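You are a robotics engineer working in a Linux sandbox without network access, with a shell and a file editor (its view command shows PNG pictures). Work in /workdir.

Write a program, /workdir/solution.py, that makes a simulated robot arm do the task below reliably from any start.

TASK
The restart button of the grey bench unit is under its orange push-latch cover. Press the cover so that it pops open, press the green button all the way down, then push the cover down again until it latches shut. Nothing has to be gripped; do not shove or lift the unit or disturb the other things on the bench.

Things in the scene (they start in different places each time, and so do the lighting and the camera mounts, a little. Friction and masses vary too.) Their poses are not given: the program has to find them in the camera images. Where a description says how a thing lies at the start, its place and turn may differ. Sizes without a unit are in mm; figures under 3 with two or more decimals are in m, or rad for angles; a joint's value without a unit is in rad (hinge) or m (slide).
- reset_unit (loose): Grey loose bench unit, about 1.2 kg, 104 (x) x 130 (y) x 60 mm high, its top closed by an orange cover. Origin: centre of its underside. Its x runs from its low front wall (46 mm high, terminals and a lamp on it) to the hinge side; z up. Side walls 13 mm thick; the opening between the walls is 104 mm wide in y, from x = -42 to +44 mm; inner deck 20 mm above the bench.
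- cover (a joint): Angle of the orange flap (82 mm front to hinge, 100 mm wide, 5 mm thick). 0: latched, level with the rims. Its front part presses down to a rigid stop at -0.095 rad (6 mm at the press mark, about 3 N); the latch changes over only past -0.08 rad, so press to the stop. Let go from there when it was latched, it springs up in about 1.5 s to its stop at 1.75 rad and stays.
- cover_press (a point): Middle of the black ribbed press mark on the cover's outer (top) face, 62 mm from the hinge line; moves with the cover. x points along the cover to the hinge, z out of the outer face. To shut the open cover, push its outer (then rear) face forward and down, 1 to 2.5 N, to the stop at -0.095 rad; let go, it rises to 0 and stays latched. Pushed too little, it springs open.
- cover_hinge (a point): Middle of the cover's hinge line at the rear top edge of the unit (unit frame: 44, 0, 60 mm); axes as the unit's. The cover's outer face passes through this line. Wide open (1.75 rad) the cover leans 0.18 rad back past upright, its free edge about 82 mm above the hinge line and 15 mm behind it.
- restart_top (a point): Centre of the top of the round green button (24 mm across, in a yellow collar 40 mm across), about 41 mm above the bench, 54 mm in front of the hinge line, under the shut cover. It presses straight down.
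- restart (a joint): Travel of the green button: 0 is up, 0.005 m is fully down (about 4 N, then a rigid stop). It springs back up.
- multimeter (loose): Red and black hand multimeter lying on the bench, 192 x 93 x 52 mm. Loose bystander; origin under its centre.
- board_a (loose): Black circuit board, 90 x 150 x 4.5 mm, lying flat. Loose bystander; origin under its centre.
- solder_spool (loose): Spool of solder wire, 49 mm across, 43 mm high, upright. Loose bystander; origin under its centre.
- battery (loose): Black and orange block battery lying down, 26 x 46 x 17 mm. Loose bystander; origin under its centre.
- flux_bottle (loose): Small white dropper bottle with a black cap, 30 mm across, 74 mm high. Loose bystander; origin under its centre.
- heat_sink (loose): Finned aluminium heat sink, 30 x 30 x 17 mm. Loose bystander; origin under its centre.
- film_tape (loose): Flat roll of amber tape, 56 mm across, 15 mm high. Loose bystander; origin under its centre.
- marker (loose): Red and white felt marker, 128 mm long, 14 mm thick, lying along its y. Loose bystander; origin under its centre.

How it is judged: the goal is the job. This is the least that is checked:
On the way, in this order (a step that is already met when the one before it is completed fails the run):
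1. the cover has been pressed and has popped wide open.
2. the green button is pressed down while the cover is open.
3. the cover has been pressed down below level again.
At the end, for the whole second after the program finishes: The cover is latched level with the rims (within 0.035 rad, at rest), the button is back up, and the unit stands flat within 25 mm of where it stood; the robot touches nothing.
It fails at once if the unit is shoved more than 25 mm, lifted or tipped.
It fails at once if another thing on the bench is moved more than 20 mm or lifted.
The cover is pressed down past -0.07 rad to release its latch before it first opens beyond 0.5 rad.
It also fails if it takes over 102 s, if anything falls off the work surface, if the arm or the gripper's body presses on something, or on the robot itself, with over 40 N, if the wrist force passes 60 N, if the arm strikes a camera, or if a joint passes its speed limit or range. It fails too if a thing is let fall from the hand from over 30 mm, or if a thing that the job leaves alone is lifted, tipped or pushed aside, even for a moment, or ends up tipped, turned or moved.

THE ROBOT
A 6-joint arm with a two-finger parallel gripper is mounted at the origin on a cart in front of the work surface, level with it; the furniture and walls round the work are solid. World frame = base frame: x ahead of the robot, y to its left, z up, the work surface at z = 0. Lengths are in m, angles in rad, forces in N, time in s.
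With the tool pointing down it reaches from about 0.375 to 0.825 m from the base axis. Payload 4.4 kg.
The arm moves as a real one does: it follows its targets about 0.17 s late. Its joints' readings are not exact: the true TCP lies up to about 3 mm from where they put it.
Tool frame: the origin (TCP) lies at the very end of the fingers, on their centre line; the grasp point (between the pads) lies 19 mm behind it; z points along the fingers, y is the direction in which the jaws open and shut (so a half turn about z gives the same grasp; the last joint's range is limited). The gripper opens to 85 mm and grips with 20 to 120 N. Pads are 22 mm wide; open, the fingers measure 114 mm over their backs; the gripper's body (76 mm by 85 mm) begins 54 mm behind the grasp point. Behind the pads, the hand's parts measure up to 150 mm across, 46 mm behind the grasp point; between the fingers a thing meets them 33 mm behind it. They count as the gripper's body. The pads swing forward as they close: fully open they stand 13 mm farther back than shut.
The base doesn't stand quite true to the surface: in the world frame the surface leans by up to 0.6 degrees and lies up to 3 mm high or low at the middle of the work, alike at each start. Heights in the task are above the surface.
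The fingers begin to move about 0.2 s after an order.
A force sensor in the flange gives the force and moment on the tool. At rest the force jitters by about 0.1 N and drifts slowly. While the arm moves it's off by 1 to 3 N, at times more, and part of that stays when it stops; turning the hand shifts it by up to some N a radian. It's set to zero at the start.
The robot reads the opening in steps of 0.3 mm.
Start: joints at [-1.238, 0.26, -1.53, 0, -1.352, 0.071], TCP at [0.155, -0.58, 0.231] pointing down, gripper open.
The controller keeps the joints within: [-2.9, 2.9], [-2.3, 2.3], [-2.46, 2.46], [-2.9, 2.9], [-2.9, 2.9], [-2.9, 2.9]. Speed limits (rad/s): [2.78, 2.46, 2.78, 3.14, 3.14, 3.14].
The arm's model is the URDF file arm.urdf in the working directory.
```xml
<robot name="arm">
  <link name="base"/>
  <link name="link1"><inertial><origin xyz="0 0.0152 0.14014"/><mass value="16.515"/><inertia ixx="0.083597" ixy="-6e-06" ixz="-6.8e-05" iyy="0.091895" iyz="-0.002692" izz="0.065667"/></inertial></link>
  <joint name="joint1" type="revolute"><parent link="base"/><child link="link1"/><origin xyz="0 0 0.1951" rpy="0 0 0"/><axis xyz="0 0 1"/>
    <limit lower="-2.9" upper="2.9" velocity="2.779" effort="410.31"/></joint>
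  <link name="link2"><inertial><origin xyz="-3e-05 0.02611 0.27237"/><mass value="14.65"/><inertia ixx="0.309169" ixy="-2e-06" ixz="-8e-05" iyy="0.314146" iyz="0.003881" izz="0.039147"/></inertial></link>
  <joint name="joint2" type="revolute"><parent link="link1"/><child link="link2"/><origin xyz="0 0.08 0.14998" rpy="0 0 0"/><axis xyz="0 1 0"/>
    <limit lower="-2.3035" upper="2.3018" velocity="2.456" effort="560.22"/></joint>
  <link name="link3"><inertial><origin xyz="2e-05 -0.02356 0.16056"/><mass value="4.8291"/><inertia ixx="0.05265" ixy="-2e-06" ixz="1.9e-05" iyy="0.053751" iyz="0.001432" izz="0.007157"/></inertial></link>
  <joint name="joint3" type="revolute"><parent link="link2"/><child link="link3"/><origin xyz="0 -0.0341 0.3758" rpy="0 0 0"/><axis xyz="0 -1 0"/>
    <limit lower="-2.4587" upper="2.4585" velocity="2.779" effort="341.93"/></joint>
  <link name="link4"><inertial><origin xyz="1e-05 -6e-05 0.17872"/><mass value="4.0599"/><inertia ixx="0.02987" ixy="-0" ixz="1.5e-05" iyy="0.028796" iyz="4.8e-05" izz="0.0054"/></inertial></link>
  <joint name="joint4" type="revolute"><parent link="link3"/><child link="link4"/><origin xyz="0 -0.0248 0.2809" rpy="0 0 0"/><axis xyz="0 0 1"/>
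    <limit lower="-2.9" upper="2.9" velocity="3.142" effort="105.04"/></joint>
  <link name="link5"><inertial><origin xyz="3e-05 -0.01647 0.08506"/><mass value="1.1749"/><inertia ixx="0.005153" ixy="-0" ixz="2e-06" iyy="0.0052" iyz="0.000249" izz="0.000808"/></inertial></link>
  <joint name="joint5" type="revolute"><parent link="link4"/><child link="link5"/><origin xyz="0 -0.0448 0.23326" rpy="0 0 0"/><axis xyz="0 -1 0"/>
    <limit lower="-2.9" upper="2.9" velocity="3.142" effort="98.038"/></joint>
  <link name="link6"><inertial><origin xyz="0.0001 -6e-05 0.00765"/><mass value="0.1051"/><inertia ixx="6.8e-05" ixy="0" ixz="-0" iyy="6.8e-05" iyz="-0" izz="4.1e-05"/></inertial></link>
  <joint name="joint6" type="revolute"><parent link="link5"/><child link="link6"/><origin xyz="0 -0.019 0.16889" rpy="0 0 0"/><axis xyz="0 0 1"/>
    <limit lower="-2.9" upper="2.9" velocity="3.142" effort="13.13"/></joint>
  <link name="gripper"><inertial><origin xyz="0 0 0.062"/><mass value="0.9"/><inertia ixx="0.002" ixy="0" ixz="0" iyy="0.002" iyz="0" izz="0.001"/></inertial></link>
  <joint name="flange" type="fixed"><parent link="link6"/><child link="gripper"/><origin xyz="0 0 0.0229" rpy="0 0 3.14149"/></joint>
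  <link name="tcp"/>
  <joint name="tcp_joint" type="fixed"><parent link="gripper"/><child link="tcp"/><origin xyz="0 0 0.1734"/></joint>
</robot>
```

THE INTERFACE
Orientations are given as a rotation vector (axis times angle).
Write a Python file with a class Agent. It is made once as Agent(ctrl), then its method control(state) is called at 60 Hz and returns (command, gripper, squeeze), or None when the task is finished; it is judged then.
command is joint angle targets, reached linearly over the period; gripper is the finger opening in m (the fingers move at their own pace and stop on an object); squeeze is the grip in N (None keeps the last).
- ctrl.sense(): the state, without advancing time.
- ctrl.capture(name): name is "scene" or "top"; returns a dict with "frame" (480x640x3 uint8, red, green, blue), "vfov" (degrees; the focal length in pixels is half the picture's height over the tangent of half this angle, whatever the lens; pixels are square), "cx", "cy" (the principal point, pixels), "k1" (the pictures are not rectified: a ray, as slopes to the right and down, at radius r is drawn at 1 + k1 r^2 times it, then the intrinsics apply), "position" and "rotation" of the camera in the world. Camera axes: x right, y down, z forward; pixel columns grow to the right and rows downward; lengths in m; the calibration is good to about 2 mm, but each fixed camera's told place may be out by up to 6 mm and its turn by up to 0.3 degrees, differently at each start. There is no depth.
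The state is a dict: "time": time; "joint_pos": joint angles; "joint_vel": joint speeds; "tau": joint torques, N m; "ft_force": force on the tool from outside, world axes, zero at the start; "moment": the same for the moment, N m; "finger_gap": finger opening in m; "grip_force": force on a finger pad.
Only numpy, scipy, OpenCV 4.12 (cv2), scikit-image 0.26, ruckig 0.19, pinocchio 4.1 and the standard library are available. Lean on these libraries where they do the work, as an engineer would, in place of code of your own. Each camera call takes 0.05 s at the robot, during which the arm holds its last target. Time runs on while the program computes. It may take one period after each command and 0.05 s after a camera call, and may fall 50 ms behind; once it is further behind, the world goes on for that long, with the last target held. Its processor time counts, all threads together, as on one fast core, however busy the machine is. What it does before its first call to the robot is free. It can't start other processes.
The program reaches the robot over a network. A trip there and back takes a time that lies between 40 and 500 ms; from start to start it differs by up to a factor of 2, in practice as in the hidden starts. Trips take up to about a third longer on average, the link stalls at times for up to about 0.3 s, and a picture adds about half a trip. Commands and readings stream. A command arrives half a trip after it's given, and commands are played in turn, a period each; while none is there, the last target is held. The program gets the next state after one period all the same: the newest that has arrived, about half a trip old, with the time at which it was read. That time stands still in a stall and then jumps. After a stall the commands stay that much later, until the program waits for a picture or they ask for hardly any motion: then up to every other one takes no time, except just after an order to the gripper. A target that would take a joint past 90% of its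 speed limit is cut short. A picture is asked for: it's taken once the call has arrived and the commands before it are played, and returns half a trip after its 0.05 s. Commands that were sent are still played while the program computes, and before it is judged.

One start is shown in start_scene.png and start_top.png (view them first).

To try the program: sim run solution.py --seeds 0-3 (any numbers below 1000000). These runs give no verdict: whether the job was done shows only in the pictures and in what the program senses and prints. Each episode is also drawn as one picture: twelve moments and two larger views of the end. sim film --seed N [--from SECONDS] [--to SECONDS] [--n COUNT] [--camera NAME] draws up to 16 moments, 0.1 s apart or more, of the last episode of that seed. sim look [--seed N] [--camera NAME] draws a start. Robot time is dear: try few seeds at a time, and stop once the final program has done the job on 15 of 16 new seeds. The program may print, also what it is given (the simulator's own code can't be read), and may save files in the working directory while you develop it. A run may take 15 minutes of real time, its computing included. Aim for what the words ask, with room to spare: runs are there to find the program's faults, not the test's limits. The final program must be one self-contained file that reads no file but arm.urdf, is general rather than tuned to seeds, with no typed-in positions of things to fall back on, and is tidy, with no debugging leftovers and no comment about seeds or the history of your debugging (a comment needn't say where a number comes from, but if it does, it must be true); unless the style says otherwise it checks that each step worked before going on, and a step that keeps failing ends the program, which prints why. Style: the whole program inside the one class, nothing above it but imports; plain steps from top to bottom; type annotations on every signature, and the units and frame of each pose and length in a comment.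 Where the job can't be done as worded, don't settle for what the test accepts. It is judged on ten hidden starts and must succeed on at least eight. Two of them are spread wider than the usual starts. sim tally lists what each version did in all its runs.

View /workdir/start_scene.png

View /workdir/start_top.png

```bash
cd /workdir; ls -la; sim --help; sim run --help; sim look --help; sim film --help; nproc; python3 --version
```

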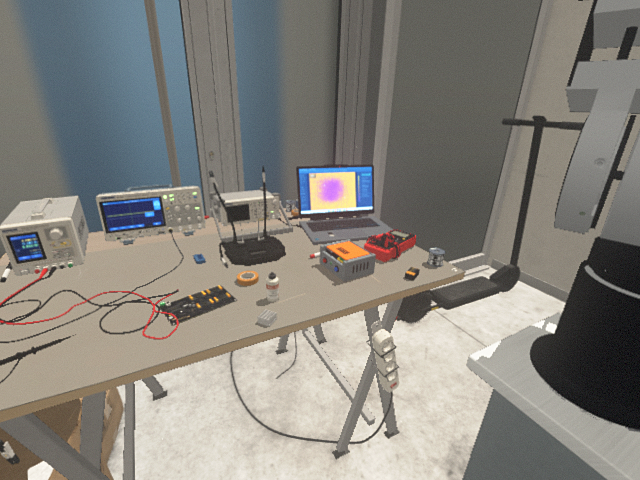

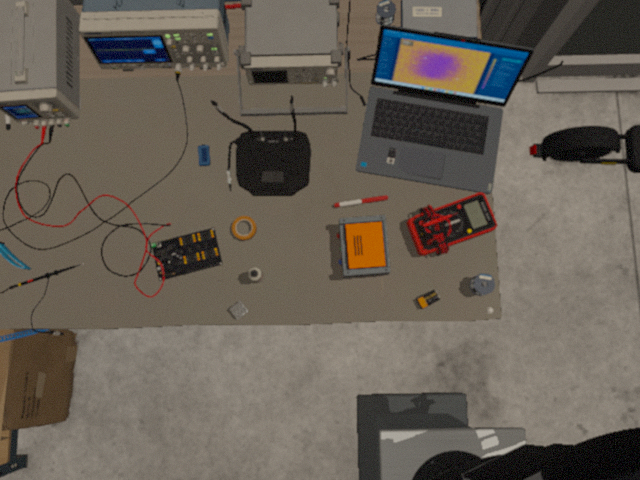

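```text
total 1044
drwxr-xr-x  3 agent agent   4096 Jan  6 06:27 .
drwxr-xr-x 23 root  root    4096 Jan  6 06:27 ..
-rw-r--r--  1 agent agent   3039 Jan  1  1970 arm.urdf
drwxr-xr-x  2 agent agent   4096 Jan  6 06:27 pics
-rw-r--r--  1 agent agent 526156 Jan  1  1970 start_scene.png
-rw-r--r--  1 agent agent 521609 Jan  1  1970 start_top.png
usage: sim [-h] {run,look,film,tally} ...

positional arguments:
  {run,look,film,tally}

options:
  -h, --help            show this help message and exit
usage: sim run [-h] [--seeds SEEDS] [--film] program

positional arguments:
  program

options:
  -h, --help     show this help message and exit
  --seeds SEEDS
  --film
usage: sim look [-h] [--seed SEED] [--camera CAMERA]

options:
  -h, --help       show this help message and exit
  --seed SEED
  --camera CAMERA
usage: sim film [-h] [--seed SEED] [--from START] [--to STOP] [--n N]
                [--camera CAMERA]

options:
  -h, --help       show this help message and exit
  --seed SEED
  --from START
  --to STOP
  --n N
  --camera CAMERA
4
Python 3.13.15
```

```bash
cd /workdir; cat arm.urdf | head -5; ls pics; for s in 0 1 2 3; do sim look --seed $s; done; sim look --seed 1 --camera top; ls pics; sim tally
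```

```text
<robot name="arm">
  <link name="base"/>
  <link name="link1"><inertial><origin xyz="0 0.0152 0.14014"/><mass value="16.515"/><inertia ixx="0.083597" ixy="-6e-06" ixz="-6.8e-05" iyy="0.091895" iyz="-0.002692" izz="0.065667"/></inertial></link>
  <joint name="joint1" type="revolute"><parent link="base"/><child link="link1"/><origin xyz="0 0 0.1951" rpy="0 0 0"/><axis xyz="0 0 1"/>
    <limit lower="-2.9" upper="2.9" velocity="2.779" effort="410.31"/></joint>
picture: /workdir/pics/look_1.png
picture: /workdir/pics/look_2.png
picture: /workdir/pics/look_3.png
picture: /workdir/pics/look_4.png
picture: /workdir/pics/look_5.png
look_1.png
look_2.png
look_3.png
look_4.png
look_5.png
no runs yet
```

View /workdir/pics/look_1.png

View /workdir/pics/look_5.png

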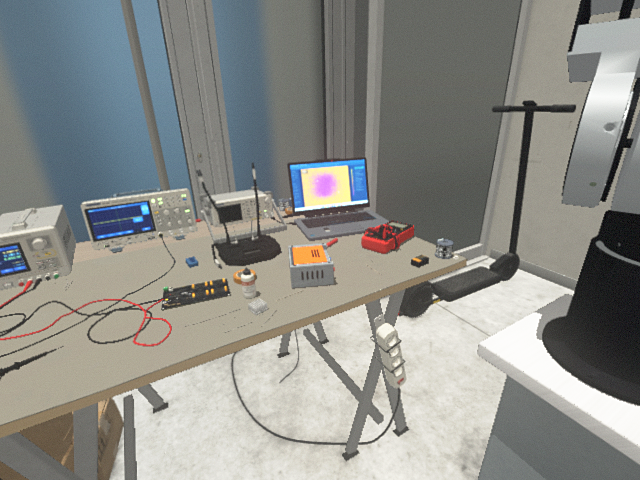

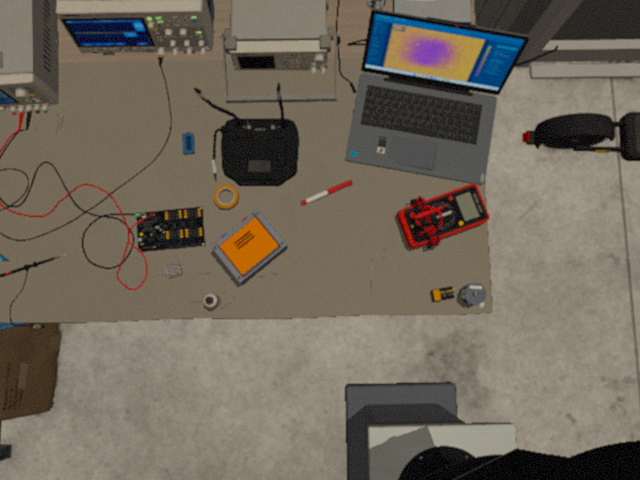

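```bash
cd /workdir; mkdir -p dev; cat > dev/probe.py <<'E'
import numpy as np, pickle, time, os
class Agent:
    def __init__(s, ctrl):
        s.c=ctrl
    def control(s, st):
        d={n:s.c.capture(n) for n in ("top","scene")}
        d['st']=st
        for n in ("top","scene"):
            print(n,{k:v for k,v in d[n].items() if k!='frame'})
        print(st, s.c.sense()['time'])
        n=len([f for f in os.listdir('/workdir/dev') if f.startswith('p_')])
        pickle.dump(d,open(f'/workdir/dev/p_{n}_{os.getpid()}.pkl','wb'))
        return None
E
sim run dev/probe.py --seeds 0-3; ls dev
for s in $(seq 4 27); do sim look --seed $s --camera top; done >/dev/null; ls pics
```

```text
seed 0: ran (2.28 s)
  peaks (forces smoothed over 0.04 s; joint_speed as a share of its limit): {'wrist_N': 0.06, 'joint_speed': 0.0}
  printed:
    top {'vfov': 43.11107962045634, 'cx': 322.099970140978, 'cy': 230.8927555278856, 'k1': -0.0020616689469696455, 'position': array([0.3730918 , 0.28096047, 1.36097324]), 'rotation': array([-2.13643348,  2.13006552, -0.18903694])}
    scene {'vfov': 74.0, 'cx': 321.6284609779385, 'cy': 244.78515998786435, 'k1': -0.017667191380974424, 'position': array([-0.11713458,  0.63068901,  0.39821598]), 'rotation': array([-1.09500558,  1.94585643, -1.26275197])}
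    {'time': 0.0, 'joint_pos': array([-1.23781243e+00,  2.60503851e-01, -1.53041992e+00,  8.27212681e-05,
           -1.35169904e+00,  7.12636866e-02]), 'joint_vel': array([ 0.00062645, -0.0003417 , -0.0013517 , -0.0007106 , -0.00067319,
            0.00016988]), 'tau': array([-1.45142838e-01, -5.70050468e+01,  3.59182189e+01, -1.31972223e+00,
           -1.89727504e-02,  3.18967300e-03]), 'ft_force': array([0., 0., 0.]), 'moment': array([-6.31761013e-05, -8.88907928e-04,  5.37709650e-04]), 'grip_force': 0.0, 'finger_gap': 0.08533} 0.8333
seed 1: ran (2.1 s)
  peaks (forces smoothed over 0.04 s; joint_speed as a share of its limit): {'wrist_N': 0.06, 'joint_speed': 0.0}
  printed:
    top {'vfov': 43.11107962045634, 'cx': 322.099970140978, 'cy': 230.8927555278856, 'k1': -0.0020616689469696455, 'position': array([0.37289023, 0.27025946, 1.35651336]), 'rotation': array([-2.12784957,  2.16800955, -0.16736594])}
    scene {'vfov': 74.0, 'cx': 321.6284609779385, 'cy': 244.78515998786435, 'k1': -0.017667191380974424, 'position': array([-0.10097682,  0.64908011,  0.40092254]), 'rotation': array([-1.1461963 ,  1.91574328, -1.25810077])}
    {'time': 0.0, 'joint_pos': array([-1.23779548e+00,  2.60519388e-01, -1.53044356e+00,  6.58465078e-05,
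           -1.35169425e+00,  7.13085279e-02]), 'joint_vel': array([-0.00019483,  0.00023725, -0.00117653, -0.00026574,  0.00161219,
            0.00120616]), 'tau': array([-1.43399312e-01, -5.70155899e+01,  3.59221983e+01, -1.31852821e+00,
           -1.00881313e-02,  7.46083420e-03]), 'ft_force': array([0., 0., 0.]), 'moment': array([0.01030295, 0.00686824, 0.00388226]), 'grip_force': 0.0, 'finger_gap': 0.08533} 0.675
seed 2: ran (2.09 s)
  peaks (forces smoothed over 0.04 s; joint_speed as a share of its limit): {'wrist_N': 0.06, 'joint_speed': 0.0}
  printed:
    top {'vfov': 43.11107962045634, 'cx': 322.099970140978, 'cy': 230.8927555278856, 'k1': -0.0020616689469696455, 'position': array([0.35901894, 0.26280211, 1.38533127]), 'rotation': array([-2.10063965,  2.16358324, -0.17645724])}
    scene {'vfov': 74.0, 'cx': 321.6284609779385, 'cy': 244.78515998786435, 'k1': -0.017667191380974424, 'position': array([-0.12184214,  0.63040904,  0.40678555]), 'rotation': array([-1.14398044,  1.93288482, -1.26415904])}
    {'time': 0.0, 'joint_pos': array([-1.23777266e+00,  2.60519968e-01, -1.53043266e+00,  8.11403636e-05,
           -1.35171269e+00,  7.13221287e-02]), 'joint_vel': array([-0.00034293, -0.00050426,  0.00059289,  0.00021219,  0.00103672,
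           -0.0007034 ]), 'tau': array([-1.45113954e-01, -5.70226771e+01,  3.59179047e+01, -1.31988251e+00,
           -1.82432040e-02, -5.81793433e-03]), 'ft_force': array([0., 0., 0.]), 'moment': array([-0.00015816,  0.00149679,  0.00112872]), 'grip_force': 0.0, 'finger_gap': 0.08533} 0.6833
seed 3: ran (2.31 s)
  peaks (forces smoothed over 0.04 s; joint_speed as a share of its limit): {'wrist_N': 0.06, 'joint_speed': 0.0}
  printed:
    top {'vfov': 43.11107962045634, 'cx': 322.099970140978, 'cy': 230.8927555278856, 'k1': -0.0020616689469696455, 'position': array([0.3742943 , 0.26236423, 1.38032497]), 'rotation': array([-2.12659523,  2.15343277, -0.16486138])}
    scene {'vfov': 74.0, 'cx': 321.6284609779385, 'cy': 244.78515998786435, 'k1': -0.017667191380974424, 'position': array([-0.11231038,  0.64209513,  0.41106972]), 'rotation': array([-1.17831215,  1.90450142, -1.27602522])}
    {'time': 0.0, 'joint_pos': array([-1.23778910e+00,  2.60516918e-01, -1.53044959e+00,  7.92137857e-05,
           -1.35167143e+00,  7.12995953e-02]), 'joint_vel': array([-5.38522120e-04,  6.21288345e-04, -3.23835387e-05,  4.48604236e-04,
            8.24718233e-05, -4.24497746e-04]), 'tau': array([-1.51843254e-01, -5.70345843e+01,  3.59160934e+01, -1.31086230e+00,
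           -1.44491648e-02, -1.17937162e-03]), 'ft_force': array([0., 0., 0.]), 'moment': array([-0.00811094,  0.0012704 ,  0.00618317]), 'grip_force': 0.0, 'finger_gap': 0.08533} 0.8583
4 run
p_0_1002.pkl
p_1_1001.pkl
p_2_1004.pkl
p_3_1005.pkl
probe.py
look_1.png
look_10.png
look_11.png
look_12.png
look_13.png
look_14.png
look_15.png
look_16.png
look_17.png
look_18.png
look_19.png
look_2.png
look_20.png
look_21.png
look_22.png
look_23.png
look_24.png
look_25.png
look_26.png
look_27.png
look_28.png
look_29.png
look_3.png
look_4.png
look_5.png
look_6.png
look_7.png
look_8.png
look_9.png
```

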